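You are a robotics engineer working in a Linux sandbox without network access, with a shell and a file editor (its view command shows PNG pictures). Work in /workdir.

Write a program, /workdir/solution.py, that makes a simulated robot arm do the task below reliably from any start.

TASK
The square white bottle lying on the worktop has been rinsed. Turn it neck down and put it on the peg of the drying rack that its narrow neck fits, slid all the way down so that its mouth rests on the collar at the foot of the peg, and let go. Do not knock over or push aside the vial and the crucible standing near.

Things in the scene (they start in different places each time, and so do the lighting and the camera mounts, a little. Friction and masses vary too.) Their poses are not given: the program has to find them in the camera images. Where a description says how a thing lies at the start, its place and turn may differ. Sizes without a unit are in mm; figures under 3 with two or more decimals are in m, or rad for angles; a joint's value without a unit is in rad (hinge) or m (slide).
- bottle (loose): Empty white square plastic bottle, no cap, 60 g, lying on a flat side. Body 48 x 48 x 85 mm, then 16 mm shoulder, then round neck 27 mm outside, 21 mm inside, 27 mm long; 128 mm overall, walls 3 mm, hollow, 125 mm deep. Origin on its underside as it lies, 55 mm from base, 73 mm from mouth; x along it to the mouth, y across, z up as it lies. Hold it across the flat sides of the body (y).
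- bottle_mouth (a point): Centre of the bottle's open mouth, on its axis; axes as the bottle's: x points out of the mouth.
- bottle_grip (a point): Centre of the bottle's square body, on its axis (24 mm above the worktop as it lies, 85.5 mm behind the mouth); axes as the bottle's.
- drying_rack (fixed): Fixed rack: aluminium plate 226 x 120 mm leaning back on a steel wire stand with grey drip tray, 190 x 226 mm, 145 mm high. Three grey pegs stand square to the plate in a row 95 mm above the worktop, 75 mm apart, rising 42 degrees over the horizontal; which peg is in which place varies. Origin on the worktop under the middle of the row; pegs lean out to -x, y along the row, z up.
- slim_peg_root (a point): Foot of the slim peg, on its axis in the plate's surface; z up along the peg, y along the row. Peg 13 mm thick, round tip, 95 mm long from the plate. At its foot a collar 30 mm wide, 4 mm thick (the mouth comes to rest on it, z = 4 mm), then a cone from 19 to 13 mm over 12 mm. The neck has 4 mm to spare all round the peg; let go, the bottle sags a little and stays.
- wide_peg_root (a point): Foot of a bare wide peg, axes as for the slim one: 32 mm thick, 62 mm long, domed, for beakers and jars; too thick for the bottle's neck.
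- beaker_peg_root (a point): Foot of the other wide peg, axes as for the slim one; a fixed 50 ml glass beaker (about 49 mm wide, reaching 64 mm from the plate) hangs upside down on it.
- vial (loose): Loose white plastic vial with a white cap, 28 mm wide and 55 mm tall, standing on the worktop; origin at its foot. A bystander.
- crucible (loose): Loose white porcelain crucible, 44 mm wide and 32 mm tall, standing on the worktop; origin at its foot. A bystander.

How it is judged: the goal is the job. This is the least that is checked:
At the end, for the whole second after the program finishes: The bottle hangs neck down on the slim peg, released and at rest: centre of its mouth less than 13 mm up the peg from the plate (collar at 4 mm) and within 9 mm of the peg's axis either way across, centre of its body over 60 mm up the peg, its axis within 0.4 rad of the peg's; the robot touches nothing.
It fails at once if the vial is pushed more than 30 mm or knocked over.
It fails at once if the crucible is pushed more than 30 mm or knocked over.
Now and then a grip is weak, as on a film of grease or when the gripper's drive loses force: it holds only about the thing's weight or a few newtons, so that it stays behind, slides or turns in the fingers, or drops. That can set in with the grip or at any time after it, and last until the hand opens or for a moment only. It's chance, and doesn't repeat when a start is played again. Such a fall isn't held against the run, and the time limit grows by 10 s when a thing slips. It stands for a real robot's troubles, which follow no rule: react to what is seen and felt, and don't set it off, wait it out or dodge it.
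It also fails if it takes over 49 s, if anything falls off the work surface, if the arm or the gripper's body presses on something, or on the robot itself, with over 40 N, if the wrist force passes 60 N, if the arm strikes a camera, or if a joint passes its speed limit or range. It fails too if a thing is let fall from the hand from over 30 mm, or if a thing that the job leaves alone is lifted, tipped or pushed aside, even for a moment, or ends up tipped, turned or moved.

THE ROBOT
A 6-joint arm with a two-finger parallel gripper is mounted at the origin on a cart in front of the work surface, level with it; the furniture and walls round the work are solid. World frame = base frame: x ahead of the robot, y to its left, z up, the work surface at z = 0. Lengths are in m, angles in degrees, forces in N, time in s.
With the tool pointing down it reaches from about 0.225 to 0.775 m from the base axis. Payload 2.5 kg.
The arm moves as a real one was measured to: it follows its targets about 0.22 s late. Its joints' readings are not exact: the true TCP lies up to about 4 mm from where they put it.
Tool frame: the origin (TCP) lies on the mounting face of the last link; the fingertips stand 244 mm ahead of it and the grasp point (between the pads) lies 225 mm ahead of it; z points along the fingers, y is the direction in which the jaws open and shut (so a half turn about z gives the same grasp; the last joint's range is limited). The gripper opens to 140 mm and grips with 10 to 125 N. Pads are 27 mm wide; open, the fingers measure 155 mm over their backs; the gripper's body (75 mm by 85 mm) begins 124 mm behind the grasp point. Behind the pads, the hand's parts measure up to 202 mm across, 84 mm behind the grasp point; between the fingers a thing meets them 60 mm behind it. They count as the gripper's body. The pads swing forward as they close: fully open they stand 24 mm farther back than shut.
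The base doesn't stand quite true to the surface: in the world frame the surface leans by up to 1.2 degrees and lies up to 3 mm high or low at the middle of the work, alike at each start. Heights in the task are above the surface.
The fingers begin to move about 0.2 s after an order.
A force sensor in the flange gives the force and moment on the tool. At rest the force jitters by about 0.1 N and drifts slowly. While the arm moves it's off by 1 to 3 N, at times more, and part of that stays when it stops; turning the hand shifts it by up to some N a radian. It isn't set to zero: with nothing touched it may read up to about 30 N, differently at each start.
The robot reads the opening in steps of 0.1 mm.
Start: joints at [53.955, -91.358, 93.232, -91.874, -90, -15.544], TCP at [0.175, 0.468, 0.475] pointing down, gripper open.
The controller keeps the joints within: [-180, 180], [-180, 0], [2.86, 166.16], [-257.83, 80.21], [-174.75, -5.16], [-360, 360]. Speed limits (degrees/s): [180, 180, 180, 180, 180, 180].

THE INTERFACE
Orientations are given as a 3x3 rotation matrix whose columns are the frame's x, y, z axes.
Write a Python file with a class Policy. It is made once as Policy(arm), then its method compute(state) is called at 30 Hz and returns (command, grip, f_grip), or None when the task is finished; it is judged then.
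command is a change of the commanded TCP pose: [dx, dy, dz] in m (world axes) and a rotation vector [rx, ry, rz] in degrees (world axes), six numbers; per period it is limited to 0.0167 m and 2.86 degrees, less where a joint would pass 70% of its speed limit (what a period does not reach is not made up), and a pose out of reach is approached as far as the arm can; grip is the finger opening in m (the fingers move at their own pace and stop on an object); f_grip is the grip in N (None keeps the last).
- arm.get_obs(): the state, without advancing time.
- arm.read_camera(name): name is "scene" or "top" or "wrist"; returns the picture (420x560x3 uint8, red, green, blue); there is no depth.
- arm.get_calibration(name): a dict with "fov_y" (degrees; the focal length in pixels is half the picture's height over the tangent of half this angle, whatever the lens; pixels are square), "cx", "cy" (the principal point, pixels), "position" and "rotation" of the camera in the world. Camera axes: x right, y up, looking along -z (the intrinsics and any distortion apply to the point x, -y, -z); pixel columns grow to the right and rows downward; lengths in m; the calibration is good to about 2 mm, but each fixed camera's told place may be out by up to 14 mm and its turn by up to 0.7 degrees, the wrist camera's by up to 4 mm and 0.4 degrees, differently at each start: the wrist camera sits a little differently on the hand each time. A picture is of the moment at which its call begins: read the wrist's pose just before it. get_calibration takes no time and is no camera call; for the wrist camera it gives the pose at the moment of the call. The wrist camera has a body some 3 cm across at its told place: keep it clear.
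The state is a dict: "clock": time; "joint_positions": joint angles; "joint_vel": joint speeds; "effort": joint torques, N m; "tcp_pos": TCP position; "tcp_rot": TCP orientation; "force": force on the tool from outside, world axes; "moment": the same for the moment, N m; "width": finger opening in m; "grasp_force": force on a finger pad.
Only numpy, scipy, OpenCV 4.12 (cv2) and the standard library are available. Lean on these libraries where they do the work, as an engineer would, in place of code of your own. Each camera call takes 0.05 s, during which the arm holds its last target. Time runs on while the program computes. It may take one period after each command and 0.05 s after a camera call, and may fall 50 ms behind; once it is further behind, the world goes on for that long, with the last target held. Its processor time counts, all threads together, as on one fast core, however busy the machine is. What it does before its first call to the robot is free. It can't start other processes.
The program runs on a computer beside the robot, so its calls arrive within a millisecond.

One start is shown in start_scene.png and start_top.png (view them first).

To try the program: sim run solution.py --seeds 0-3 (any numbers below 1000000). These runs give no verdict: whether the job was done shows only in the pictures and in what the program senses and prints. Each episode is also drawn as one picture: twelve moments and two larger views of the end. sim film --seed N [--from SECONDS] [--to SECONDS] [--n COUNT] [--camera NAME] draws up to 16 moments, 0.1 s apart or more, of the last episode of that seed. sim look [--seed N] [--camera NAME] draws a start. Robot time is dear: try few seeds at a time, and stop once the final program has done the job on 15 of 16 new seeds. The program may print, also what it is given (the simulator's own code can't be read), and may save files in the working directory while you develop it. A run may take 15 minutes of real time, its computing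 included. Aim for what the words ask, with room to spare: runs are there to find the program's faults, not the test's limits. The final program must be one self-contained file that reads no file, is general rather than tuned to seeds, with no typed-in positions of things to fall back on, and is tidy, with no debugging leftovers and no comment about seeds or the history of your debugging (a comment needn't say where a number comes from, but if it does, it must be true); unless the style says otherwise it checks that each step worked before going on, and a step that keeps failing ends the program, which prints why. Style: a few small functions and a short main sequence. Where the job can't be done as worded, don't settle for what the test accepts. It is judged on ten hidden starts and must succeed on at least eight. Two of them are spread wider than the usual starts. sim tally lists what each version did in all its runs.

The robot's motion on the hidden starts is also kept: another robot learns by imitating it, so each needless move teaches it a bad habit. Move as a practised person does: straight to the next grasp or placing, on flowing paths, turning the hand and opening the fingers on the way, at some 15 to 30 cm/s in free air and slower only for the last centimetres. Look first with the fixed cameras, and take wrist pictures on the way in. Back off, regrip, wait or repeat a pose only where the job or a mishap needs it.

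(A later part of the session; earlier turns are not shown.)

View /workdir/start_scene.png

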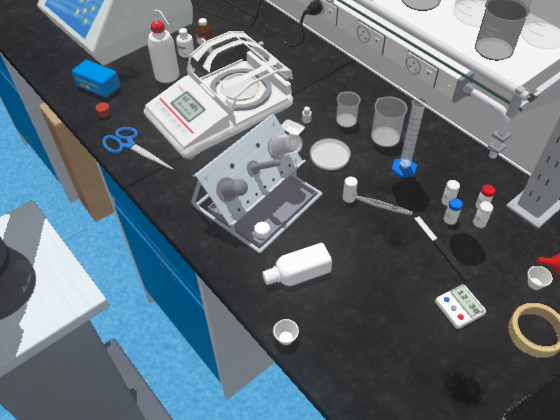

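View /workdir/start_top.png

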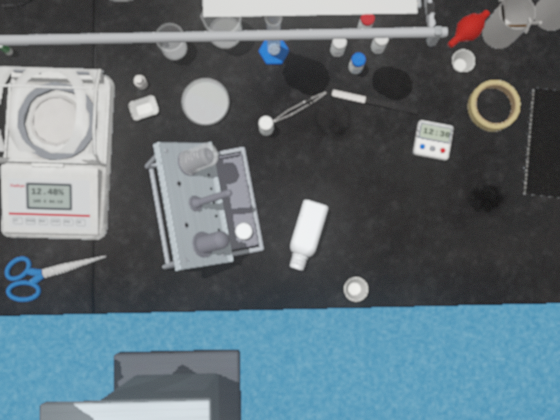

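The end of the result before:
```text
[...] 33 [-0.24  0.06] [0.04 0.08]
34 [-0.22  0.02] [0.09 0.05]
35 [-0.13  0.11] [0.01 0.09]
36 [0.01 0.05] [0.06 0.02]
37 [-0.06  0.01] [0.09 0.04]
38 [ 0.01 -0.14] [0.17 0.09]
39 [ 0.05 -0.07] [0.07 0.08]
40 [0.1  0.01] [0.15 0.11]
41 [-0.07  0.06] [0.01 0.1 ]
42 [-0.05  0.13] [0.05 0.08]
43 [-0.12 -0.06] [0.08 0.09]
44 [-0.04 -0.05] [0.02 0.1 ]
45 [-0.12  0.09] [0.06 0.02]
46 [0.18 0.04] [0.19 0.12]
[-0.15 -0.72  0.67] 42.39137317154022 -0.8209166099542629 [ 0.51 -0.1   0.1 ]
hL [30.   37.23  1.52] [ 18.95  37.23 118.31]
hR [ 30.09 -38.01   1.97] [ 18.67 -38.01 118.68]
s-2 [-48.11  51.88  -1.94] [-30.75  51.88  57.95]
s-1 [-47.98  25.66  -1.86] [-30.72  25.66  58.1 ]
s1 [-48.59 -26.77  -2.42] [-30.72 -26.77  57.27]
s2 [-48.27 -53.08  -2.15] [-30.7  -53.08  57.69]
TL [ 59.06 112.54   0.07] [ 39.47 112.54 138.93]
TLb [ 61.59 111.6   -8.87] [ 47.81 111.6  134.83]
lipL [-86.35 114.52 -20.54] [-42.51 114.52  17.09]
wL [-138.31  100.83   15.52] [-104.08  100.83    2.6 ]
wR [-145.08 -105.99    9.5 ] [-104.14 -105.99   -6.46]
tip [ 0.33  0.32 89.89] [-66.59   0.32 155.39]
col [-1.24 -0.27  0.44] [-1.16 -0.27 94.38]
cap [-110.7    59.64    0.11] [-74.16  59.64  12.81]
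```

```bash
cd /workdir; cat > vis.py <<'E'
"""Hang the rinsed bottle neck down on the slim peg of the drying rack.

The top camera gives rough places. On the way, wrist pictures refine the rack (by the holes in
its plate and the peg's outline), the wrist camera's own mounting, and the bottle (by its outline).
A pose is (x, y, z, yaw, pitch, roll) in m and rad. A hand pose is that of the grasp point,
without the roll: at zero pitch the fingers point down and the camera's side faces along the yaw.
"""
import copy

import cv2
import numpy as np
from scipy.interpolate import BSpline
from scipy.optimize import least_squares
from scipy.spatial.transform import Rotation

MM, DEG, PERIOD = 1e-3, np.pi / 180, 1 / 30


# ---------------------------------------------------------------- geometry

def frame(pose):
    """4x4 matrix of a pose; missing angles are zero."""
    x, y, z, yaw, pitch, roll = (*pose, 0, 0, 0)[:6]
    (cy, cp, cr), (sy, sp, sr) = np.cos([yaw, pitch, roll]), np.sin([yaw, pitch, roll])
    return np.array([[cy * cp, cy * sp * sr - sy * cr, cy * sp * cr + sy * sr, x],
                     [sy * cp, sy * sp * sr + cy * cr, sy * sp * cr - cy * sr, y],
                     [-sp, cp * sr, cp * cr, z], [0, 0, 0, 1]])


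def matrix(rotation, position):
    return np.vstack([np.column_stack([rotation, position]), [0, 0, 0, 1]])


def pose_of(T):
    return np.r_[T[:3, 3], Rotation.from_matrix(T[:3, :3]).as_euler("ZYX")]


def apply(T, points):
    return points @ T[:3, :3].T + T[:3, 3]


def nearest_turn(angle, to):
    return to + (angle - to + np.pi) % (2 * np.pi) - np.pi


def solid(sections):
    """Vertices of a convex solid along x, from rounded squares (x, half width, corner radius) in mm."""
    a = (np.arange(32) + 0.5) * np.pi / 16
    ring = np.column_stack([np.cos(a), np.sin(a)])
    return MM * np.vstack([np.column_stack([np.full(32, x), np.sign(ring) * (half - r) + ring * r])
                           for x, half, r in sections])


def rod(*sections):
    return solid([(x, r, r) for x, r in sections])


def box(xs, ys, zs):
    return MM * np.array([(x, y, z) for x in xs for y in ys for z in zs], float)


# The bottle's frame is on its axis where it is gripped, near its balance point; x is to the mouth.
MOUTH, HALF_WIDTH = 76 * MM, 24 * MM
BOTTLE = [solid([(-52, 21, 5), (-51, 23, 6), (-48, 24, 7), (33, 24, 7), (38, 23.3, 9), (43, 21.2, 12),
                 (47, 18, 14), (49, 14.5, 14)]),
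          rod((48, 13.5), (75, 13.5), (76, 12.7))]

# The plate's frame is at the foot of the middle peg: x out along the pegs, y along the row, z up the plate.
PLATE = frame([0, 0, 95 * MM, np.pi, -42 * DEG])
PEG_PLACES, PEG_TIP, COLLAR_TOP = (-75 * MM, 0, 75 * MM), 95 * MM, 4 * MM
SLIM_PEG = rod((17, 6.5), *[(88.5 + 6.5 * np.sin(a), 6.5 * np.cos(a)) for a in np.linspace(0, 1.5, 6)])
HOLES = apply(PLATE, MM * np.array([(1.5, y, 30) for y in (-37.5, 37.5)] +
                                   [(0.3, 26 * k, -46.5) for k in range(-3, 4)]))

# Rough looks for searching a picture: solids with their brightness, painted in this order.
BOTTLE_LOOK = [(part, 1.0) for part in BOTTLE]
RACK_LOOK = ([(box((-104, 86), (-103, 103), (0, 6)), 0.9), (box((-97, 79), (-96, 96), (0, 6)), 0.5),
              (apply(PLATE, box((-8, 0), (-113, 113), (-60, 60))), 1.0)] +
             [(apply(PLATE, rod((0, 19), (55, 12)) + (0, y, 0)), 0.6) for y in PEG_PLACES] +
             [(hole + box((-2, 2), (-3, 3), (0,)), 0.2) for hole in HOLES[:2]])


# ---------------------------------------------------------------- vision

class View:
    """A grey picture with the camera that took it."""

    def __init__(self, calibration, picture):
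        self.grey = cv2.cvtColor(picture, cv2.COLOR_RGB2GRAY).astype(np.float32)
        self.frame = matrix(calibration["rotation"] * (1, -1, -1), calibration["position"])
        self.focal = len(picture) / 2 / np.tan(calibration["fov_y"] * DEG / 2)
        self.centre = np.array([calibration["cx"], calibration["cy"]])

    def corrected(self, mount):
        """The same view with the camera shifted and turned by mount[:6], its focal length scaled by mount[6]."""
        view = copy.copy(self)
        view.frame, view.focal = self.frame @ frame(mount[:6]), self.focal * (1 + mount[6])
        return view

    def project(self, points):
        p = (points - self.frame[:3, 3]) @ self.frame[:3, :3]
        return self.centre + self.focal * p[..., :2] / np.maximum(p[..., 2:], 0.01)

    def on_level(self, pixels, z):
        """Where the pixels' rays meet the height z."""
        rays = np.insert((pixels - self.centre) / self.focal, 2, 1, axis=-1) @ self.frame[:3, :3].T
        return self.frame[:3, 3] + rays * (z - self.frame[2, 3]) / rays[..., 2:]

    def holds(self, pixels, margin=3):
        return np.all((pixels > margin) & (pixels < np.array(self.grey.shape[::-1]) - 1 - margin), axis=-1)

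    def sample(self, pixels):
        return cv2.remap(self.grey, pixels.astype(np.float32), None, cv2.INTER_LINEAR,
                         borderMode=cv2.BORDER_REPLICATE)


def search(view, look, centre, span, step, yaws):
    """Best match of a thing's look within span of centre, on a level grid: (pose, correlation)."""
    def template(yaw):
        size = int((radius + 12 * MM) / step) + 1
        paint, mask = np.zeros((2, 8 * size + 4, 8 * size + 4), np.float32)
        for part, brightness in look:
            flat = view.on_level(view.project(apply(frame([*centre, yaw]), part)), centre[2])
            hull = cv2.convexHull(np.int32(((flat - centre)[:, :2] / step + size) * 4 + 2))
            cv2.fillConvexPoly(paint, hull, brightness)
            cv2.fillConvexPoly(mask, hull, 1)
            cv2.polylines(mask, [hull], True, 1, int(4 * 20 * MM / step))
        paint, mask = (cv2.resize(a, None, fx=0.25, fy=0.25, interpolation=cv2.INTER_AREA) for a in (paint, mask))
        mask /= mask.sum()
        paint -= (paint * mask).sum()
        return paint * mask / np.sqrt((paint ** 2 * mask).sum()), mask

    radius = max(np.linalg.norm(part, axis=1).max() for part, _ in look)
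    axis = np.arange(-int((span + radius) / step), int((span + radius) / step) + 1) * step
    grid = centre + np.stack([*np.meshgrid(axis, axis), np.zeros((len(axis),) * 2)], axis=-1)
    grey = view.sample(view.project(grid))
    dark = max(np.percentile(grey, 30), 20)
    image = np.log(np.clip(grey / dark, 1, 4.5))
    allowed = (np.abs(grid - centre).max(axis=-1) <= span) & view.holds(view.project(grid))
    best = (np.r_[centre, 0, 0, 0], 0)
    for yaw in yaws:
        paint, mask = template(yaw)
        spread = cv2.filter2D(image ** 2, -1, mask) - cv2.filter2D(image, -1, mask) ** 2
        score = allowed * cv2.filter2D(image, -1, paint) / np.sqrt(spread + 0.02)
        if score.max() > best[1]:
            best = (np.r_[grid.reshape(-1, 3)[score.argmax()], yaw, 0, 0], score.max())
    return best


def search_everywhere(view, look, z, step):
    """Search the middle of a fixed camera's picture, first coarsely and then finely."""
    pose, _ = search(view, look, view.on_level(view.centre, z), 0.38, step, np.arange(0, 360, 8) * DEG)
    return search(view, look, pose[:3], 3 * step, step / 2, pose[3] + np.arange(-8, 9, 2) * DEG)


def outline(view, T, parts, spacing=4):
    """Points on the silhouette of convex parts (in their own frame), with outward normals in the picture."""
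    pixels = [view.project(apply(T, part)).astype(np.float32) for part in parts]
    hulls = [cv2.convexHull(p, returnPoints=False).ravel() for p in pixels]
    points, normals = [], []
    for k, (part, pixel, hull) in enumerate(zip(parts, pixels, hulls)):
        loop = np.r_[hull, hull[0]]
        sides = np.diff(pixel[loop], axis=0)
        run = np.r_[0, np.cumsum(np.linalg.norm(sides, axis=1))]
        at = np.linspace(0, run[-1], int(np.clip(run[-1] / spacing, 8, 200)), endpoint=False)
        found = np.column_stack([np.interp(at, run, c) for c in part[loop].T])
        side = sides[np.searchsorted(run, at, side="right") - 1]
        uv = view.project(apply(T, found))
        keep = view.holds(uv)
        for other in set(range(len(parts))) - {k}:
            keep &= [cv2.pointPolygonTest(pixels[other][hulls[other]], tuple(p), True) < -3 for p in uv]
        points.append(found[keep])
        normals.append((side[:, ::-1] * (1, -1) / np.linalg.norm(side, axis=1, keepdims=True))[keep])
    return np.vstack(points), np.vstack(normals)


def find_edges(view, pixels, normals, reach, bright_inside):
    """Offset along each normal to the clearest edge within reach, in pixels; NaN where there is none."""
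    if not len(pixels):
        return np.zeros(0)
    steps = np.arange(-reach - 2, reach + 3)
    profile = view.sample(pixels[:, None] + steps[:, None] * normals[:, None])
    drop = profile[:, :-2] - profile[:, 2:]
    drop = np.maximum(drop, 0) if bright_inside else np.abs(drop)
    contrast = (drop / (profile[:, 1:-1] + 40))[:, 1:-1]
    rows, peak = np.arange(len(pixels)), (contrast / (1 + (steps[2:-2] / reach) ** 2)).argmax(axis=1)
    before, middle, after = (drop[rows, peak + k] for k in range(3))
    shift = np.clip((after - before) / np.maximum(2 * (2 * middle - before - after), 1e-3), -1, 1)
    return np.where(contrast[rows, peak] > 0.1, steps[peak + 2] + shift, np.nan)


def match_outline(view, T, parts, reach, bright_inside):
    """Pair silhouette points with edges: (points, normals, edge pixels, share of points that lie on an edge)."""
    points, normals = outline(view, T, parts)
    pixels = view.project(apply(T, points))
    offset = find_edges(view, pixels, normals, reach, bright_inside)
    ok = np.isfinite(offset)
    support = np.sum(np.abs(offset[ok]) < 1.2) / max(len(points), 20)
    return points[ok], normals[ok], (pixels + offset[:, None] * normals)[ok], support


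def estimate(errors, start, mean, covariance):
    """Most likely parameters and their covariance, given a prior and errors (in sigmas) with outliers."""
    root = np.linalg.cholesky(covariance)

    def residuals(z):
        e = errors(mean + root @ z)
        return np.r_[np.sign(e) * np.sqrt(np.log1p(e * e)), z]

    fit = least_squares(residuals, np.linalg.solve(root, start - mean), ftol=1e-3, max_nfev=8)
    return mean + root @ fit.x, root @ np.linalg.inv(fit.jac.T @ fit.jac) @ root.T


def fit_bottle(view, parent, guess, sigma, reaches):
    """Fit the bottle's outline, starting at a pose in the parent frame: (pose, support)."""
    pose = guess
    for reach in reaches:
        points, normals, edges, _ = match_outline(view, parent @ frame(pose), BOTTLE, reach, True)
        pose, _ = estimate(lambda p: np.sum((view.project(apply(parent @ frame(p), points)) - edges) * normals, 1)
                           / (0.2 * reach), pose, guess, np.diag(np.square(sigma)))
    return pose, match_outline(view, parent @ frame(pose), BOTTLE, 3, True)[3]


def dark_spots(view):
    """Centres of small black spots on a light ground."""
    ground = cv2.morphologyEx(view.grey, cv2.MORPH_CLOSE, np.ones((15, 15)))
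    _, _, stats, centres = cv2.connectedComponentsWithStats(np.uint8((view.grey < 0.5 * ground) & (ground > 60)))
    width, height, area = stats[:, 2:].T
    return centres[(area >= 5) & (np.maximum(width, height) < 17) & (area > 0.55 * width * height)]


class Rack:
    """Running estimate of the rack's pose together with the wrist camera's mounting error."""

    def __init__(self, pose):
        self.state = np.r_[pose, np.zeros(7)]
        self.covariance = np.diag(np.r_[np.array([20, 20, 3]) * MM, np.array([3, 0.7, 0.7]) * DEG,
                                        [2.5 * MM] * 3, [0.3 * DEG] * 3, 0.008] ** 2)
        self.sightings, self.votes = 0, np.zeros(3)

    @property
    def mount(self):
        return self.state[6:]

    def known(self):
        """Whether the rack has been seen from close by and the slim peg told from the wide ones."""
        second, first = np.sort(self.votes)[1:]
        return self.sightings >= 2 and first > second + 0.4

    def peg(self, state=None, place=None):
        """Frame at the foot of the slim peg, x along it."""
        state = self.state if state is None else state
        place = PEG_PLACES[self.votes.argmax()] if place is None else place
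        return frame(state[:6]) @ PLATE @ frame([0, place, 0])

    def match_holes(self, view):
        """Pair the plate's holes with dark spots under the shift that pairs most: (holes, pixels)."""
        spots = dark_spots(view)
        reach, turns, needed = (6 * MM, [0], 3) if self.sightings else (50 * MM, [0, -3, 3, -6, 6], 6)
        best, most = (np.zeros((0, 3)), np.zeros((0, 2))), needed - 1
        for turn in turns if len(spots) else []:
            holes = apply(frame(self.state[:6]) @ frame([0, 0, 0, turn * DEG]), HOLES)
            gaps = np.array([view.on_level(spots, hole[2]) - hole for hole in holes])
            for shift in gaps[np.linalg.norm(gaps, axis=2) < reach]:
                miss = np.linalg.norm(gaps - shift, axis=2)
                paired = miss.min(axis=1) < 3 * MM
                if paired.sum() > most and (self.sightings or paired[:2].all()):
                    best, most = (HOLES[paired], spots[miss.argmin(axis=1)[paired]]), paired.sum()
        return best

    def update(self, told):
        """Take in a wrist picture, given with its told calibration."""
        view = told.corrected(self.mount)
        holes, spots = self.match_holes(view)
        points, normals, edges = np.zeros((0, 3)), np.zeros((0, 2)), np.zeros((0, 2))
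        if self.known():
            points, normals, edges, _ = match_outline(view, self.peg(), [SLIM_PEG], 5, False)
        if not len(holes) and len(points) < 12:
            return

        def errors(state, scale):
            seen = told.corrected(state[6:])
            return np.r_[(seen.project(apply(frame(state[:6]), holes)) - spots).ravel() / 0.3,
                         np.sum((seen.project(apply(self.peg(state), points)) - edges) * normals, 1) / 0.6] / scale

        # The arm's own error changes from pose to pose, which looks like a small drift of the rack.
        prior = self.covariance + np.diag(np.r_[[0.25 * MM] * 3, [0.04 * DEG] * 3, np.zeros(7)] ** 2)
        start = self.state
        for scale in (4, 1) if self.sightings else (100, 10, 1):
            start, self.covariance = estimate(lambda s: errors(s, scale), start, self.state, prior)
        self.state = start
        if len(holes) >= 5:
            self.sightings += 1
            view = told.corrected(self.mount)
            self.votes += [match_outline(view, self.peg(place=y), [SLIM_PEG], 3, False)[3] for y in PEG_PLACES]
E
cat > t1.py <<'E'
from vis import *
import pickle,time
np.set_printoptions(precision=2,suppress=True,linewidth=170)
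L,P=pickle.load(open('d/survey.pkl','rb'))
U=np.r_[[1e3]*3,[1/DEG]*3]
def draw(im,v,T,parts,col):
    for p in parts: cv2.polylines(im,[cv2.convexHull(np.int32(v.project(apply(T,p))*16))],True,col,1,cv2.LINE_AA,4)
if __name__=='__main__':
    ims=[]
    for f in ['start_top.png']+[f'pics/look_{i}.png' for i in range(3,15)]+[None]*2:
        im=cv2.imread(f) if f else P[0][3][...,::-1].copy(); v=View(P[0][2],im[...,::-1].copy())
        t=time.process_time();r,rs=search_everywhere(v,RACK_LOOK,0,6*MM);t1=time.process_time();b,bs=search_everywhere(v,BOTTLE_LOOK,.024,5*MM)
        print(r*U,rs,b*U,bs,t1-t,time.process_time()-t1)
        draw(im,v,frame(r),[p for p,_ in RACK_LOOK],(0,0,255));draw(im,v,frame(b),BOTTLE,(0,255,0));ims.append(im[60:340,80:440])
    cv2.imwrite('d/m.png',np.vstack([np.hstack(ims[i:i+5]) for i in range(0,15,5)]))
    R=Rack(r)
    for i,(n,st,c,im) in enumerate(P):
        if n!='wrist':continue
        t=time.process_time();R.update(View(c,im));t=time.process_time()-t
        print(i,R.sightings,R.state[:6]*U,R.mount[:6]*U,'%.2f'%(R.mount[6]*100),R.votes,'%.0f'%(t*1e3))
E
python3 t1.py
```

View /workdir/d/m.png

```text
[ 534.19 -114.7     0.    100.      0.      0.  ] 0.6960932 [ 489.8 -318.2   24.   162.     0.     0. ] 0.93469685 1.8398875179999998 1.4295542659999998
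[549.19 -93.7    0.    82.     0.     0.  ] 0.70030177 [ 632.3 -338.2   24.    52.     0.     0. ] 0.9527213 1.818501682 1.467654854000001
[513.19 -81.7    0.    84.     0.     0.  ] 0.6961498 [ 577.3 -270.7   24.   324.     0.     0. ] 0.9545633 1.793108372999999 1.4219842150000002
[ 492.19 -117.7     0.     82.      0.      0.  ] 0.7685074 [ 547.3 -343.2   24.   102.     0.     0. ] 0.9475289 1.794010908999999 1.4205951090000006
[534.19 -66.7    0.    86.     0.     0.  ] 0.76293194 [ 499.8 -415.7   24.    28.     0.     0. ] 0.95219356 1.792895609000002 1.4234510549999975
[ 570.19 -111.7     0.     86.      0.      0.  ] 0.7169665 [ 502.3 -303.2   24.   268.     0.     0. ] 0.93979144 1.7941685209999996 1.4174090069999998
[ 534.19 -102.7     0.     84.      0.      0.  ] 0.7209019 [ 514.8 -368.2   24.   266.     0.     0. ] 0.93803906 1.793029294 1.4424580989999995
[507.19 -51.7    0.    98.     0.     0.  ] 0.76724887 [ 439.8 -383.2   24.   332.     0.     0. ] 0.94616383 1.8055175120000015 1.4326164820000002
[ 546.19 -111.7     0.     96.      0.      0.  ] 0.7038435 [ 447.3 -305.7   24.   242.     0.     0. ] 0.9563248 1.7928080269999995 1.4894776870000008
[564.19 -87.7    0.    84.     0.     0.  ] 0.75343823 [ 437.3 -385.7   24.   340.     0.     0. ] 0.94441766 1.8206963319999971 1.4520774900000006
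[ 450.19 -201.7     0.     78.      0.      0.  ] 0.68075204 [ 522.3 -450.7   24.   120.     0.     0. ] 0.93266624 1.8190184239999994 1.460452710999995
[543.19 -72.7    0.    82.     0.     0.  ] 0.7762572 [ 504.8 -458.2   24.   186.     0.     0. ] 0.9425191 1.819993456000006 1.4395597249999952
[ 549.19 -162.7     0.     86.      0.      0.  ] 0.71892977 [ 627.3 -378.2   24.   198.     0.     0. ] 0.9302137 1.8180186760000012 1.4850983269999958
[522.19 -99.7    0.    78.     0.     0.  ] 0.75990653 [ 524.8 -293.2   24.   214.     0.     0. ] 0.9407013 1.8878907739999988 1.644987578999995
[522.19 -99.7    0.    78.     0.     0.  ] 0.75990653 [ 524.8 -293.2   24.   214.     0.     0. ] 0.9407013 1.9199528469999976 1.4595694940000001
2 0 [522.19 -99.7    0.    78.     0.     0.  ] [0. 0. 0. 0. 0. 0.] 0.00 [0. 0. 0.] 7
3 0 [522.19 -99.7    0.    78.     0.     0.  ] [0. 0. 0. 0. 0. 0.] 0.00 [0. 0. 0.] 7
4 0 [522.19 -99.7    0.    78.     0.     0.  ] [0. 0. 0. 0. 0. 0.] 0.00 [0. 0. 0.] 6
5 0 [522.19 -99.7    0.    78.     0.     0.  ] [0. 0. 0. 0. 0. 0.] 0.00 [0. 0. 0.] 6
6 0 [522.19 -99.7    0.    78.     0.     0.  ] [0. 0. 0. 0. 0. 0.] 0.00 [0. 0. 0.] 6
7 0 [522.19 -99.7    0.    78.     0.     0.  ] [0. 0. 0. 0. 0. 0.] 0.00 [0. 0. 0.] 7
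8 0 [522.19 -99.7    0.    78.     0.     0.  ] [0. 0. 0. 0. 0. 0.] 0.00 [0. 0. 0.] 8
9 0 [522.19 -99.7    0.    78.     0.     0.  ] [0. 0. 0. 0. 0. 0.] 0.00 [0. 0. 0.] 9
10 0 [522.19 -99.7    0.    78.     0.     0.  ] [0. 0. 0. 0. 0. 0.] 0.00 [0. 0. 0.] 9
11 1 [514.37 -99.96   1.24  79.01  -0.28  -0.18] [ 0.12 -0.21  0.83 -0.   -0.04 -0.03] 0.20 [0.04 0.85 0.04] 49
12 2 [ 514.8  -100.15    1.48   79.07   -0.3    -0.33] [ 0.18 -0.32  0.95 -0.02 -0.02 -0.06] 0.16 [0.08 1.47 0.08] 26
13 3 [ 515.12 -100.58    2.05   79.1    -0.17   -0.37] [ 0.23 -0.42  1.28  0.01  0.04 -0.1 ] 0.04 [0.11 2.34 0.17] 29
14 4 [ 515.24 -100.45    2.35   79.11   -0.14   -0.4 ] [ 0.23 -0.46  1.48  0.    0.03 -0.09] -0.15 [0.15 3.21 0.25] 27
15 5 [ 515.19 -100.37    2.51   79.12   -0.13   -0.38] [ 0.22 -0.48  1.59  0.01  0.02 -0.08] -0.23 [0.19 4.12 0.38] 27
16 6 [ 515.16 -100.28    2.67   79.13   -0.13   -0.38] [ 0.22 -0.49  1.71  0.01  0.02 -0.08] -0.33 [0.21 5.04 0.49] 27
17 7 [ 516.53 -100.62    1.92   78.99   -0.09   -0.56] [ 0.02 -0.52  1.87  0.19  0.15 -0.05] -0.15 [0.35 5.79 0.64] 32
18 8 [515.78 -97.18   2.21  78.99  -0.19  -0.63] [-1.92 -2.47  2.03  0.21  0.2   0.11] -0.26 [0.54 6.51 0.69] 34
19 9 [515.8  -97.2    2.3   78.98  -0.23  -0.64] [-1.89 -2.27  2.44  0.21  0.2   0.14] -0.37 [0.69 7.29 0.71] 28
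20 10 [515.88 -97.23   2.29  78.98  -0.23  -0.64] [-1.86 -2.28  2.87  0.21  0.2   0.14] -0.50 [0.72 8.01 0.73] 25
21 11 [516.16 -97.14   2.23  78.99  -0.24  -0.75] [-2.33 -2.31  3.08  0.21  0.28  0.14] -0.54 [0.74 8.78 0.73] 30
22 12 [516.19 -97.16   2.14  79.    -0.24  -0.77] [-2.44 -2.37  3.13  0.22  0.3   0.13] -0.56 [0.77 9.45 0.92] 26
23 13 [516.24 -97.14   2.15  79.01  -0.24  -0.78] [-2.47 -2.36  3.08  0.21  0.3   0.13] -0.53 [0.77 9.45 0.92] 29
24 13 [516.22 -97.03   2.25  79.03  -0.24  -0.8 ] [-2.52 -2.39  3.    0.22  0.31  0.13] -0.51 [0.77 9.45 0.92] 26
25 13 [516.25 -97.12   2.32  79.04  -0.24  -0.81] [-2.54 -2.36  2.95  0.22  0.32  0.13] -0.48 [0.77 9.45 0.92] 22
26 13 [516.25 -97.12   2.32  79.04  -0.24  -0.81] [-2.54 -2.36  2.95  0.22  0.32  0.13] -0.48 [0.77 9.45 0.92] 6
27 13 [516.25 -97.12   2.32  79.04  -0.24  -0.81] [-2.54 -2.36  2.95  0.22  0.32  0.13] -0.48 [0.77 9.45 0.92] 5
28 13 [516.25 -97.12   2.32  79.04  -0.24  -0.81] [-2.54 -2.36  2.95  0.22  0.32  0.13] -0.48 [0.77 9.45 0.92] 5
29 13 [516.25 -97.12   2.32  79.04  -0.24  -0.81] [-2.54 -2.36  2.95  0.22  0.32  0.13] -0.48 [0.77 9.45 0.92] 5
30 13 [516.25 -97.12   2.32  79.04  -0.24  -0.81] [-2.54 -2.36  2.95  0.22  0.32  0.13] -0.48 [0.77 9.45 0.92] 6
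31 13 [516.25 -97.12   2.32  79.04  -0.24  -0.81] [-2.54 -2.36  2.95  0.22  0.32  0.13] -0.48 [0.77 9.45 0.92] 5
32 13 [516.25 -97.12   2.32  79.04  -0.24  -0.81] [-2.54 -2.36  2.95  0.22  0.32  0.13] -0.48 [0.77 9.45 0.92] 5
33 13 [516.2  -97.11   2.36  79.03  -0.25  -0.83] [-2.58 -2.36  3.    0.22  0.33  0.13] -0.49 [0.77 9.45 0.92] 23
34 13 [516.23 -97.     2.31  78.97  -0.3   -0.94] [-2.76 -2.37  3.16  0.23  0.36  0.13] -0.53 [0.77 9.45 0.92] 28
35 13 [516.38 -97.13   2.46  79.    -0.3   -0.88] [-2.74 -2.36  3.08  0.23  0.35  0.13] -0.52 [0.77 9.45 0.92] 24
36 14 [516.37 -97.22   2.52  79.03  -0.31  -0.84] [-2.76 -2.39  3.02  0.23  0.35  0.13] -0.51 [ 0.77 10.22  0.95] 25
37 15 [516.34 -97.18   2.42  79.03  -0.31  -0.82] [-2.76 -2.4   3.08  0.23  0.35  0.13] -0.53 [ 0.8  10.87  0.95] 26
38 16 [516.35 -97.24   2.5   79.05  -0.33  -0.84] [-2.74 -2.42  3.19  0.22  0.34  0.13] -0.57 [ 0.86 11.59  0.98] 25
39 17 [516.27 -97.3    2.65  79.04  -0.31  -0.85] [-2.71 -2.44  3.15  0.23  0.34  0.13] -0.56 [ 0.95 12.27  1.09] 26
40 18 [516.25 -97.22   2.59  79.01  -0.27  -0.83] [-2.62 -2.33  3.17  0.24  0.33  0.15] -0.56 [ 1.11 12.93  1.09] 24
41 19 [516.16 -97.22   2.5   79.03  -0.28  -0.84] [-2.61 -2.38  3.2   0.24  0.33  0.14] -0.58 [ 1.24 13.62  1.16] 25
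42 19 [516.19 -97.23   2.59  79.04  -0.32  -0.87] [-2.7  -2.5   3.14  0.24  0.34  0.12] -0.56 [ 1.24 13.62  1.16] 25
43 20 [516.26 -97.29   2.47  79.03  -0.35  -0.88] [-2.73 -2.54  3.15  0.23  0.35  0.11] -0.56 [ 1.31 14.46  1.23] 26
44 21 [516.27 -97.26   2.39  79.03  -0.37  -0.88] [-2.75 -2.55  3.19  0.23  0.35  0.11] -0.57 [ 1.36 15.27  1.25] 25
45 21 [516.28 -97.14   2.4   79.04  -0.39  -0.89] [-2.76 -2.57  3.22  0.23  0.35  0.11] -0.58 [ 1.36 15.27  1.25] 26
46 21 [516.17 -97.09   2.36  79.02  -0.39  -0.89] [-2.72 -2.56  3.28  0.25  0.35  0.11] -0.60 [ 1.36 15.27  1.25] 22
47 21 [516.07 -97.1    2.54  79.01  -0.39  -0.9 ] [-2.7  -2.57  3.27  0.25  0.34  0.11] -0.61 [ 1.36 15.27  1.25] 24
48 21 [515.92 -97.07   2.53  79.    -0.39  -0.91] [-2.68 -2.57  3.27  0.25  0.34  0.11] -0.61 [ 1.36 15.27  1.25] 24
49 21 [515.87 -97.1    2.53  79.    -0.39  -0.91] [-2.68 -2.57  3.22  0.25  0.34  0.11] -0.59 [ 1.36 15.27  1.25] 25
50 21 [515.83 -97.12   2.51  79.    -0.39  -0.91] [-2.69 -2.57  3.19  0.25  0.34  0.11] -0.59 [ 1.36 15.27  1.25] 23
51 21 [515.81 -97.14   2.47  79.    -0.39  -0.91] [-2.69 -2.56  3.18  0.25  0.34  0.11] -0.58 [ 1.36 15.27  1.25] 24
54 21 [515.72 -97.15   2.29  79.01  -0.4   -0.91] [-2.69 -2.55  3.11  0.25  0.34  0.11] -0.56 [ 1.36 15.27  1.25] 25
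```

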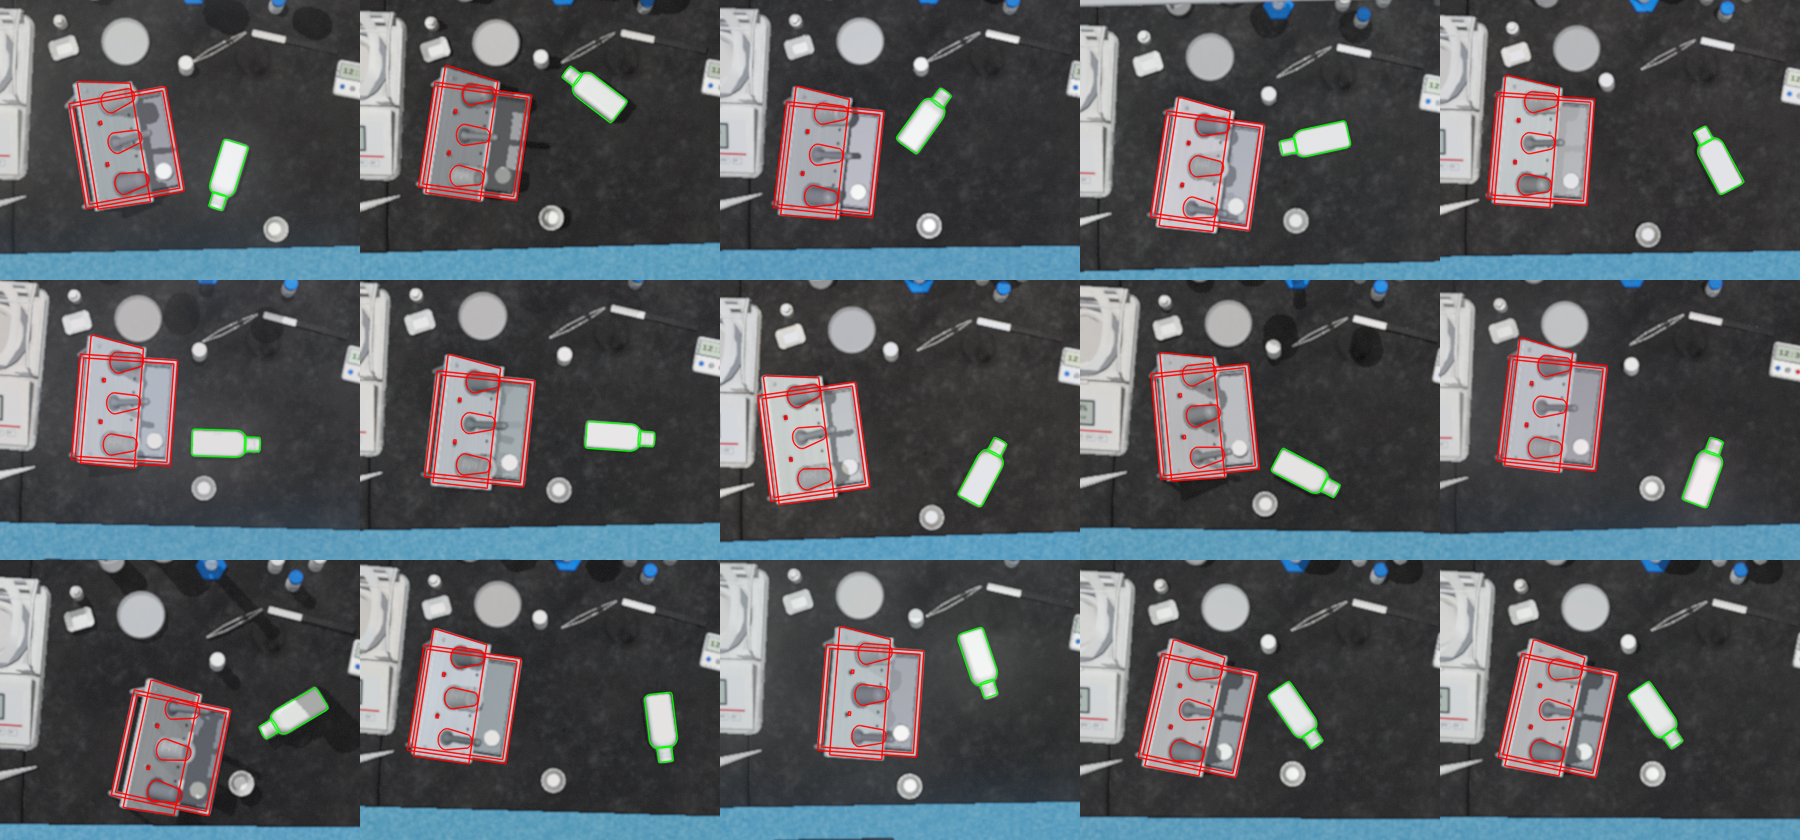

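```bash
cd /workdir; python3 - <<'E'
s=open('vis.py').read()
a=s.index('def search(view');b=s.index('def outline(')
s=s[:a]+'''def template(view, look, pose, step, size):
    """A thing's look on a level grid round its place, as a zero-mean unit pattern and its weights."""
    paint, mask = np.zeros((2, 8 * size + 4, 8 * size + 4), np.uint8)
    T = frame(pose)
    for part, brightness in look:
        flat = view.on_level(view.project(apply(T, part)), pose[2])
        hull = cv2.convexHull(np.int32(((flat[:, :2] - pose[:2]) / step + size) * 4 + 2))
        cv2.fillConvexPoly(paint, hull, brightness)
        cv2.fillConvexPoly(mask, hull, 100)
        cv2.polylines(mask, [hull], True, 100, int(4 * 20 * MM / step))
    paint, mask = (np.float32(cv2.resize(a, None, fx=0.25, fy=0.25, interpolation=cv2.INTER_AREA))
                   for a in (paint, mask))
    mask /= mask.sum()
    paint -= (paint * mask).sum()
    return paint * mask / np.sqrt((paint ** 2 * mask).sum()), mask


def search(view, look, centre, span, step, yaws):
    """Best match of a thing's look within span of centre: (pose, correlation)."""
    size = int((max(np.hypot(*part.T[:2]).max() for part, _ in look) + 12 * MM) / step) + 1
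    half = int(span / step) + size
    axis = (np.arange(-2 * half, 2 * half + 2) - 0.5) * step / 2
    grid = centre + np.stack([*np.meshgrid(axis, axis), np.zeros((len(axis),) * 2)], axis=-1)
    grey = view.sample(view.project(grid))
    image = np.log(np.clip(grey / max(np.percentile(grey, 30), 20), 1, 4.5), dtype=np.float32)
    image = cv2.resize(image, None, fx=0.5, fy=0.5, interpolation=cv2.INTER_AREA)
    best = (np.r_[centre, 0, 0, 0], 0)
    for yaw in yaws:
        paint, mask = template(view, look, np.r_[centre, yaw], step, size)
        match, mean, square = (cv2.matchTemplate(a, b, cv2.TM_CCORR)
                               for a, b in ((image, paint), (image, mask), (image ** 2, mask)))
        _, score, _, cell = cv2.minMaxLoc(match / np.sqrt(square - mean ** 2 + 0.02))
        if score > best[1]:
            best = (np.r_[centre[:2] + (np.array(cell) - half + size) * step, centre[2], yaw, 0, 0], score)
    return best


def search_everywhere(view, look, z):
    """Search round the middle of a fixed camera's picture, coarsely and then finely."""
    pose, _ = search(view, look, view.on_level(view.centre, z), 0.34, 10 * MM, np.arange(0, 360, 12) * DEG)
    return search(view, look, pose[:3], 20 * MM, 4 * MM, pose[3] + np.arange(-9, 10, 3) * DEG)


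'''+s[b:]
s=s.replace("(part, 1.0) for","(part, 100) for").replace("6)), 0.9)","6)), 90)").replace("6)), 0.5)","6)), 50)").replace("60))), 1.0)","60))), 100)").replace("0)), 0.6)","0)), 60)").replace("(0,)), 0.2)","(0,)), 20)")
s=s.replace("MM, DEG, PERIOD =","cv2.setNumThreads(1)\n\nMM, DEG, PERIOD =")
open('vis.py','w').write(s)
E
sed -i 's/,0,6\*MM)/,0)/; s/,.024,5\*MM)/,.024)/' t1.py; python3 t1.py | head -15
cat > t2.py <<'E'
from t1 import *
import vis
mount=np.r_[-2.7e-3,-2.55e-3,3.1e-3,.25*DEG,.34*DEG,.11*DEG,-.0056]
FL=np.diag([1,-1,-1,1.])
def hand(st): return matrix(st['tcp_rot'],st['tcp_pos'])@frame([0,0,.225])@FL
ims=[]
b=np.array([.5248,-.2932,.024,214*DEG,0,0])
for i in list(range(13,32)):
    v=View(P[i][2],P[i][3]).corrected(mount);t=time.process_time()
    p,s=fit_bottle(v,np.eye(4),b,np.r_[[.015]*2,.004,8*DEG,1.5*DEG,1*DEG],(12,5,2));print(i,p*U,'%.2f'%s,'%.0f'%((time.process_time()-t)*1e3))
    if s>.6:b[[0,1,3]]=p[[0,1,3]]
h=np.array([0,0,-.005,0,0,0])
for i in list(range(32,52))+[54]:
    v=View(P[i][2],P[i][3]).corrected(mount);t=time.process_time();H=hand(P[i][1])
    p,s=fit_bottle(v,H,h,np.r_[[.005]*3,1*DEG,4*DEG,.5*DEG],(12,5,2));print(i,p*U,apply(frame(p),np.array([MOUTH,0,0]))*1e3,'%.2f'%s,'%.0f'%((time.process_time()-t)*1e3))
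    h[:5]=p[:5]
    if i in (32,42,54):
        T=H@frame(p);pts,n=outline(v,T,BOTTLE);uv=v.project(apply(T,pts));o=find_edges(v,uv,n,3,True)
        im=cv2.resize(P[i][3][60:370,240:390,::-1],None,fx=4,fy=4,interpolation=cv2.INTER_CUBIC)
        for a,nn,oo in zip(uv,n,o):
            q=(a-[240,60]+.5)*4-.5;cv2.circle(im,np.int32(q),2,(0,0,255),-1)
            if oo==oo:cv2.line(im,np.int32(q),np.int32(q+nn*oo*30),(0,255,0),1)
        ims.append(im)
cv2.imwrite('d/m.png',np.hstack(ims))
E
python3 t2.py
```

View /workdir/d/m.png

```text
[ 533.19 -114.7     0.    102.      0.      0.  ] 0.7045063972473145 [ 490.8 -320.7   24.   162.     0.     0. ] 0.9307841062545776 0.148320491 0.08180794699999994
[547.19 -90.7    0.    84.     0.     0.  ] 0.6974221467971802 [ 630.8 -340.7   24.    51.     0.     0. ] 0.9353306889533997 0.13813518000000014 0.08199873499999999
[515.19 -80.7    0.    84.     0.     0.  ] 0.7056875824928284 [ 578.8 -270.7   24.   324.     0.     0. ] 0.9517735838890076 0.1297219249999999 0.08300372400000011
[ 491.19 -116.7     0.     81.      0.      0.  ] 0.7573888897895813 [ 544.8 -340.7   24.   102.     0.     0. ] 0.925768256187439 0.12902326399999997 0.08214255599999998
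[533.19 -68.7    0.    87.     0.     0.  ] 0.7464829683303833 [ 500.8 -414.7   24.    27.     0.     0. ] 0.9496544003486633 0.1284387779999998 0.08106553100000014
[ 571.19 -110.7     0.     87.      0.      0.  ] 0.7256432175636292 [ 500.8 -304.7   24.   267.     0.     0. ] 0.9178186058998108 0.12932587900000003 0.08213543400000001
[ 533.19 -100.7     0.     84.      0.      0.  ] 0.7383461594581604 [ 514.8 -366.7   24.   267.     0.     0. ] 0.9464939832687378 0.12929247199999994 0.08222360400000017
[507.19 -50.7    0.    99.     0.     0.  ] 0.7568555474281311 [ 438.8 -380.7   24.   330.     0.     0. ] 0.9375512003898621 0.126458752 0.08267142500000002
[ 547.19 -110.7     0.     96.      0.      0.  ] 0.7073695063591003 [ 444.8 -306.7   24.   243.     0.     0. ] 0.9421108365058899 0.12762547599999996 0.08142919500000012
[563.19 -88.7    0.    84.     0.     0.  ] 0.7635130882263184 [ 434.8 -384.7   24.   339.     0.     0. ] 0.9408745765686035 0.12630717199999975 0.08112440600000026
[ 451.19 -200.7     0.     78.      0.      0.  ] 0.7068787217140198 [ 524.8 -450.7   24.   120.     0.     0. ] 0.929641604423523 0.1278480059999998 0.08098903800000024
[543.19 -74.7    0.    81.     0.     0.  ] 0.8028555512428284 [ 504.8 -456.7   24.   186.     0.     0. ] 0.9521488547325134 0.12854295999999987 0.08113076100000027
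[ 547.19 -160.7     0.     87.      0.      0.  ] 0.7208473682403564 [ 624.8 -380.7   24.   198.     0.     0. ] 0.9245113134384155 0.12615791200000004 0.08355734399999992
[525.19 -98.7    0.    78.     0.     0.  ] 0.7598503232002258 [ 524.8 -290.7   24.   216.     0.     0. ] 0.9321950078010559 0.12432209499999969 0.0812093350000005
[525.19 -98.7    0.    78.     0.     0.  ] 0.7598503232002258 [ 524.8 -290.7   24.   216.     0.     0. ] 0.9321950078010559 0.12414277999999968 0.08320388200000028
13 [ 518.2  -291.86   23.97  215.43    0.28    2.11] 1.00 19
14 [ 518.16 -291.84   24.05  215.41    0.22    2.1 ] 1.00 16
15 [ 518.17 -291.9    23.89  215.41    0.38    2.02] 1.00 15
16 [ 518.13 -291.91   23.93  215.4     0.24    2.  ] 1.00 16
17 [ 518.67 -291.9    23.96  215.45    0.99   -0.09] 0.54 14
18 [ 518.74 -291.6    23.64  215.27    0.14    1.4 ] 0.79 16
19 [ 518.71 -291.87   23.13  215.14   -0.17    1.03] 0.74 15
20 [ 518.72 -291.59   23.36  215.3     0.09    1.02] 0.83 14
21 [ 518.45 -290.95   24.84  215.44    0.33    1.37] 0.90 15
22 [ 518.45 -290.77   25.28  215.55    0.39    0.67] 1.00 16
23 [ 518.52 -290.71   25.3   215.6     0.49   -0.08] 0.99 16
24 [ 518.61 -290.84   25.52  215.6     0.64    0.3 ] 1.00 16
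25 [ 518.58 -290.83   25.57  215.6     0.57    0.16] 1.00 16
26 [ 518.55 -290.8    25.48  215.6     0.64    0.22] 1.00 15
27 [ 518.53 -290.94   25.47  215.56    0.74    0.4 ] 0.98 17
28 [ 518.51 -291.02   25.19  215.49    1.19    0.41] 0.97 18
29 [ 518.42 -291.11   24.58  215.52    1.27    0.2 ] 0.94 22
30 [ 518.36 -291.1    24.38  215.54    1.34    0.08] 0.86 23
31 [ 518.37 -291.09   24.44  215.53    1.4     0.09] 0.87 23
32 [ 7.24  0.41 -7.74 -0.52  3.04  0.44] [ 83.13  -0.28 -11.77] 0.82 23
33 [  7.13   0.52 -10.41  -0.7    3.56   0.42] [ 82.98  -0.41 -15.13] 0.74 23
34 [  7.15   0.54 -10.34  -0.74   3.65   0.5 ] [ 82.99  -0.44 -15.17] 0.75 21
35 [  7.17   0.5  -10.45  -0.69   3.54   0.43] [ 83.02  -0.41 -15.14] 0.74 21
36 [  7.18   0.5  -10.44  -0.67   3.46   0.44] [ 83.03  -0.38 -15.03] 0.74 20
37 [  7.17   0.53 -10.35  -0.72   3.39   0.5 ] [ 83.03  -0.42 -14.84] 0.76 20
38 [  7.2    0.49 -10.49  -0.68   3.39   0.44] [ 83.06  -0.4  -14.99] 0.76 20
39 [  7.11   0.56 -10.68  -0.69   4.06   0.63] [ 82.92  -0.35 -16.07] 0.74 22
40 [  7.15   0.57 -10.78  -0.79   4.44   0.71] [ 82.92  -0.47 -16.67] 0.74 21
41 [  7.23   0.59 -10.74  -0.99   5.51   0.72] [ 82.87  -0.71 -18.04] 0.70 21
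42 [  7.26   0.59 -10.81  -1.07   6.05   0.61] [ 82.83  -0.82 -18.82] 0.71 21
43 [  7.29   0.48 -10.84  -1.15   6.25   0.25] [ 82.83  -1.03 -19.11] 0.72 20
44 [  7.29   0.5  -10.83  -1.17   6.34   0.25] [ 82.81  -1.05 -19.22] 0.72 19
45 [  7.24   0.55 -10.79  -1.06   6.02   0.49] [ 82.81  -0.86 -18.77] 0.73 19
46 [  7.32   0.57 -10.4   -0.84   4.33   0.44] [ 83.1   -0.54 -16.14] 0.73 19
47 [  7.15   0.53 -10.4   -0.69   3.48   0.46] [ 83.01  -0.38 -15.01] 0.75 20
48 [  7.2    0.59 -10.44  -0.76   3.65   0.45] [ 83.04  -0.42 -15.27] 0.76 21
49 [  7.23   0.41 -10.9   -0.63   3.1    0.31] [ 83.12  -0.42 -15.01] 0.76 19
50 [  7.24   0.45 -10.93  -0.64   3.23   0.34] [ 83.12  -0.4  -15.21] 0.76 19
51 [  7.22   0.45 -10.98  -0.63   3.24   0.36] [ 83.09  -0.39 -15.28] 0.76 18
54 [  7.23   0.44 -10.92  -0.63   3.24   0.34] [ 83.1   -0.39 -15.21] 0.76 18
```

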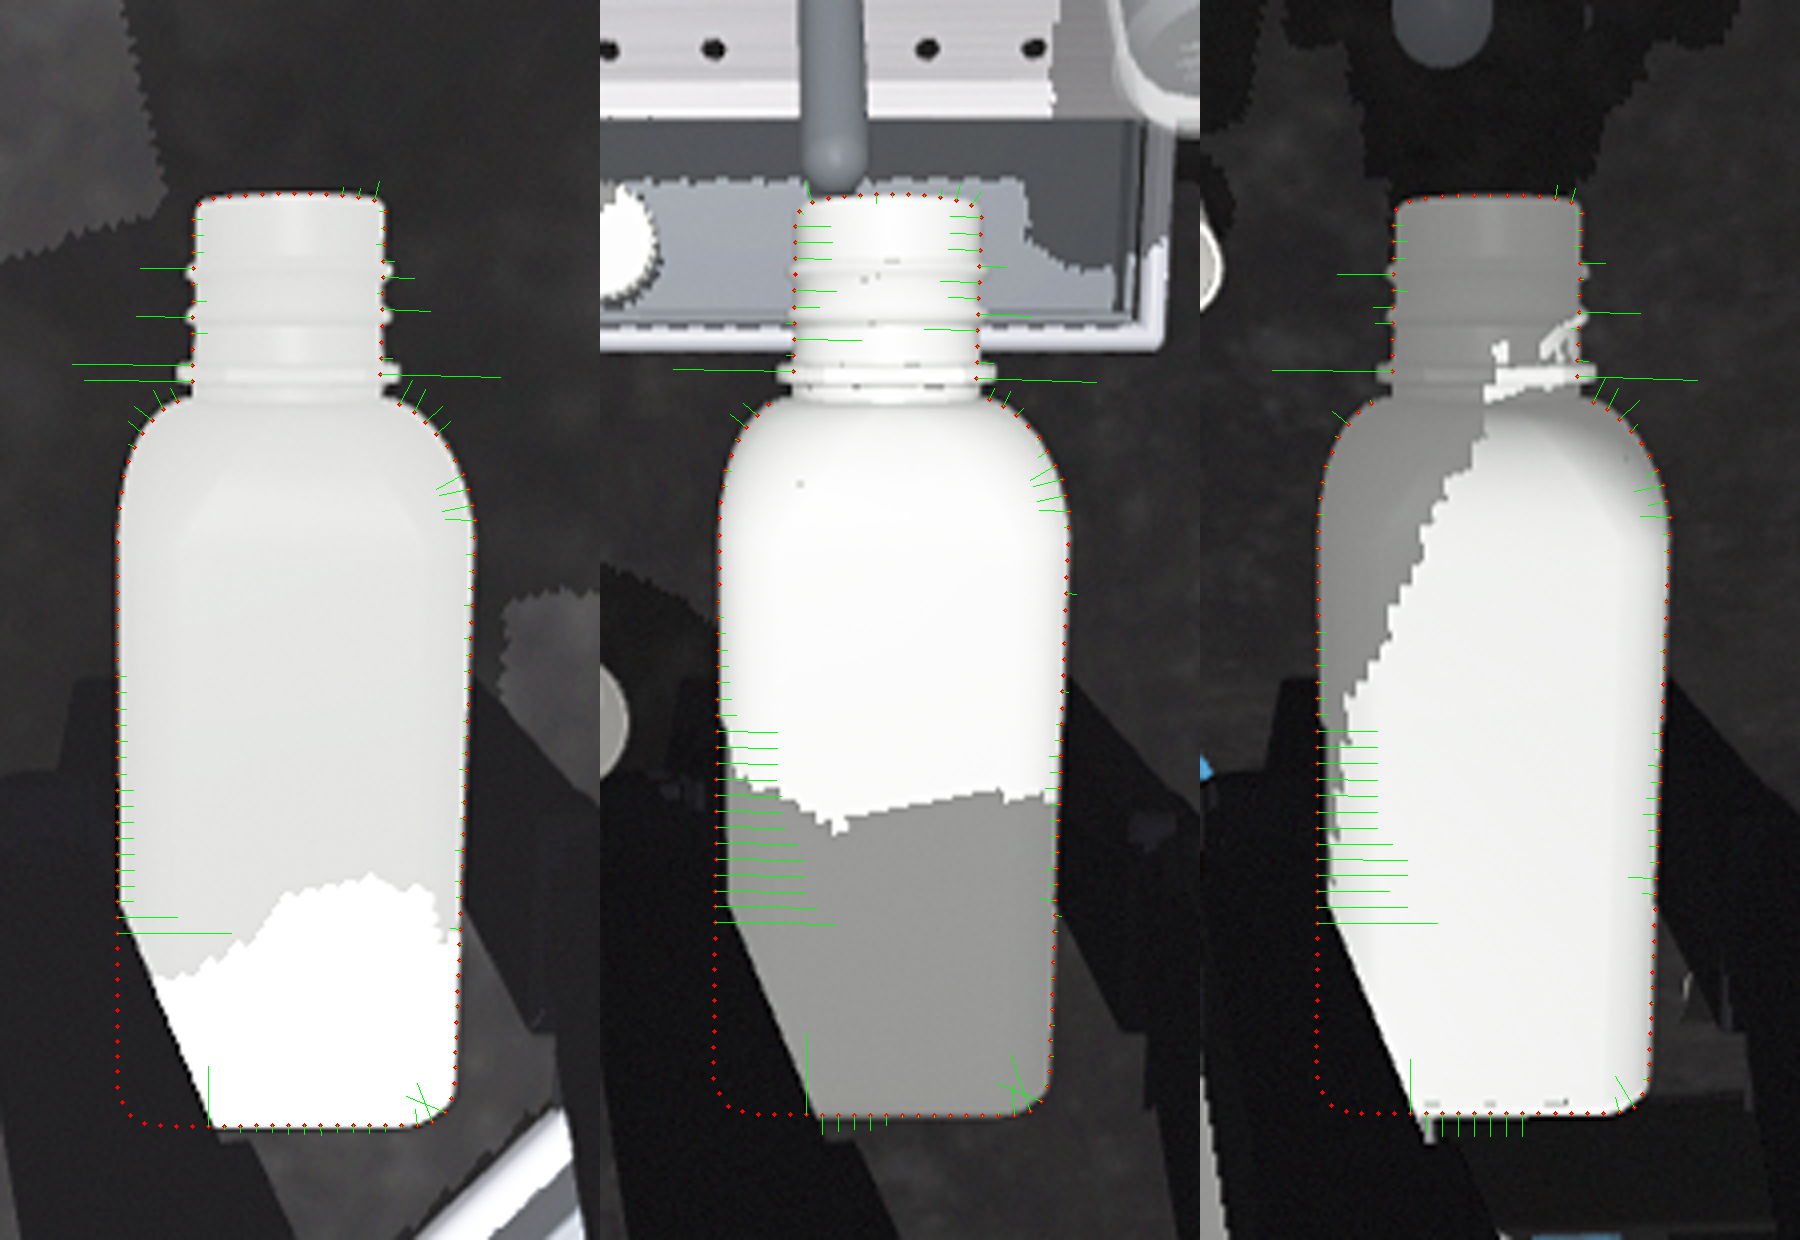

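```bash
cd /workdir; cat > t3.py <<'E'
from t1 import *
import vis
R=Rack(np.array([.5222,-.0997,0,78*DEG,0,0]))
V={i:View(p[2],p[3]) for i,p in enumerate(P) if p[0]=='wrist'}
for v in V.values():R.update(v)
obs=[]
for i,v in V.items():
    c=v.corrected(R.mount);h,s=R.match_holes(c);k=[np.abs(HOLES-a).sum(1).argmin() for a in h]
    pts,n,e,_=match_outline(c,R.peg(),[SLIM_PEG],3,False)
    obs.append((i,np.array(k,int),s,pts,n,e))
def pr(v,x,X):
    c=v.corrected(x[6:13]);d=(c.project(X)-c.centre)/c.focal
    return c.centre+x[14:16]*1e3+c.focal*d*(1+x[13]*(d*d).sum(-1,keepdims=True))
def res(x,sw,split=0):
    H=apply(PLATE,np.array([(x[16],y,x[17]) for y in (-x[18],x[18])]+[(x[19],x[20]*k,x[21]) for k in range(-3,4)]))
    o=[];o2=[]
    for i,k,s,pts,n,e in obs:
        o.append((pr(V[i],x,apply(frame(x[:6]),H[k]))-s).ravel())
        o2.append(((pr(V[i],x,apply(R.peg(x),pts))-e)*n).sum(1)+x[22]*1e3)
    if split:return o,o2
    return np.r_[np.concatenate(o),np.concatenate(o2)*.5,x[6:9]*50,x[13]*sw[0],x[14:16]*sw[1],(x[19]-.0003)*300,(x[18]-.0375)*1e3]
x0=np.r_[R.state,0,0,0,.0015,.03,.0375,.0003,.026,-.0465,0]
for sw in ((1e4,1e6),(0,1e6),(0,50)):
    r=least_squares(res,x0,args=(sw,),loss='cauchy',f_scale=.25,x_scale=1e-3);x=r.x
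    print(r.cost,x[:6]*U,x[6:12]*U,'f%.4f k1 %.4f'%(x[12],x[13]),x[14:]*1e3)
E
python3 t3.py
```

```text
30.89150940284511 [515.66 -97.     2.26  79.12  -0.11  -0.81] [-1.65 -2.71  1.47  0.08  0.14  0.11] f-0.0028 k1 0.0000 [  0.     0.     1.77  30.12  37.55  -0.05  26.06 -46.89   0.13]
30.82639403410704 [515.66 -97.09   2.13  79.12  -0.05  -0.82] [-1.71 -2.66  0.78  0.08  0.15  0.12] f-0.0008 k1 0.0028 [  0.     0.     1.76  30.12  37.57  -0.17  26.06 -46.94   0.14]
30.596756111178195 [515.52 -97.13   2.32  79.16  -0.01  -0.79] [-1.58 -2.38  0.82  0.08  0.42  0.13] f-0.0017 k1 0.0082 [  1.95   0.27   1.69  30.14  37.61  -0.34  26.07 -46.93   0.14]
```

```bash
cd /workdir; sed -i 's/(1.5, y, 30)/(1.7, y, 30)/; s/(0.3, 26 \* k, -46.5)/(0, 26 * k, -47)/; s/\* 3, 0.008\]/* 3, 0.003]/' vis.py; python3 t1.py | tail -1
cat > t4.py <<'E'
from t1 import *
import vis
mount=np.r_[-1.7e-3,-2.7e-3,1.2e-3,.08*DEG,.14*DEG,.11*DEG,-.002]
def shape(s):
    return [solid([(-52,s[0],s[1]),(-51,s[2],s[1]+1),(-48+s[3],24,s[4]),(33,24,s[4]),(38,s[5],s[6]),(43,s[7],s[8]),(47,s[9],min(s[10],s[9])),(49,s[11],s[11]-.1)]),rod((48,13.5),(75,13.5),(76,12.7))]
idx=[13,16,22,24,27,28,29,30]
V=[View(P[i][2],P[i][3]).corrected(mount) for i in idx]
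s0=np.array([21,5,23,0,7,23.3,9,21.2,12,18,14,14.5]);p0=np.array([.5185,-.291,.025,215.5*DEG,.6*DEG,.5*DEG])
E_=[]
for v in V:
    p,_=fit_bottle(v,np.eye(4),p0,np.r_[[.005]*3,.1,.02,.01],(5,2))
    pts,n=outline(v,frame(p),BOTTLE,2);uv=v.project(apply(frame(p),pts));o=find_edges(v,uv,n,3,True)
    ok=np.isfinite(o)&~((pts[:,0]>.0485)&(pts[:,0]<.067));E_.append(((uv+o[:,None]*n)[ok],pts[ok,0]>.06))
def res(x,sp=0):
    B=shape(x[6:18]);o=[]
    for k,(v,(e,neck)) in enumerate(zip(V,E_)):
        p=p0+x[:6]*1e-3;p[:3]+=x[19+3*k:22+3*k]*1e-3
        h=[cv2.convexHull(np.float32(v.project(apply(frame(p),b)))) for b in B]
        o.append(np.array([cv2.pointPolygonTest(h[int(m)],tuple(a),True) for a,m in zip(e,neck)])+x[18])
    return o if sp else np.r_[np.concatenate(o),(x[6:18]-s0)*.2,x[19:]*1,x[4]*.5,x[5]*.2]
x0=np.r_[np.zeros(6),s0,0,np.zeros(3*len(V))]
from scipy.optimize import approx_fprime
r=least_squares(res,x0,jac=lambda x:approx_fprime(x,res,.03),loss='cauchy',f_scale=.3,max_nfev=25)
print(r.x[:6],r.x[6:18],r.x[18],r.x[19:].reshape(-1,3));print([np.median(abs(a)).round(2) for a in res(r.x,1)],[np.median(abs(a)).round(2) for a in res(x0,1)])
E
python3 t4.py
```

```text
54 21 [515.84 -96.68   2.7   79.    -0.44  -0.86] [-2.41 -2.1   1.53  0.23  0.3   0.19] -0.06 [ 1.34 15.29  1.41] 23
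[-0.62 -0.1   1.87  4.39  5.83 -5.74] [21.8   7.61 22.96 -0.39  7.74 23.38 12.87 21.49 13.73 18.73 15.59 15.48] -0.2343416204176384 [[-0.1   0.88 -0.28]
 [-0.13  0.82 -0.1 ]
 [ 0.19  0.06  0.1 ]
 [ 0.24 -0.11  0.48]
 [ 0.08 -0.05  0.2 ]
 [-0.04 -0.01  0.04]
 [-0.06 -0.05 -0.1 ]
 [-0.06 -0.04 -0.08]]
[np.float64(0.08), np.float64(0.08), np.float64(0.06), np.float64(0.08), np.float64(0.08), np.float64(0.07), np.float64(0.07), np.float64(0.07)] [np.float64(0.4), np.float64(0.46), np.float64(0.12), np.float64(0.21), np.float64(0.39), np.float64(0.62), np.float64(0.66), np.float64(0.67)]
```

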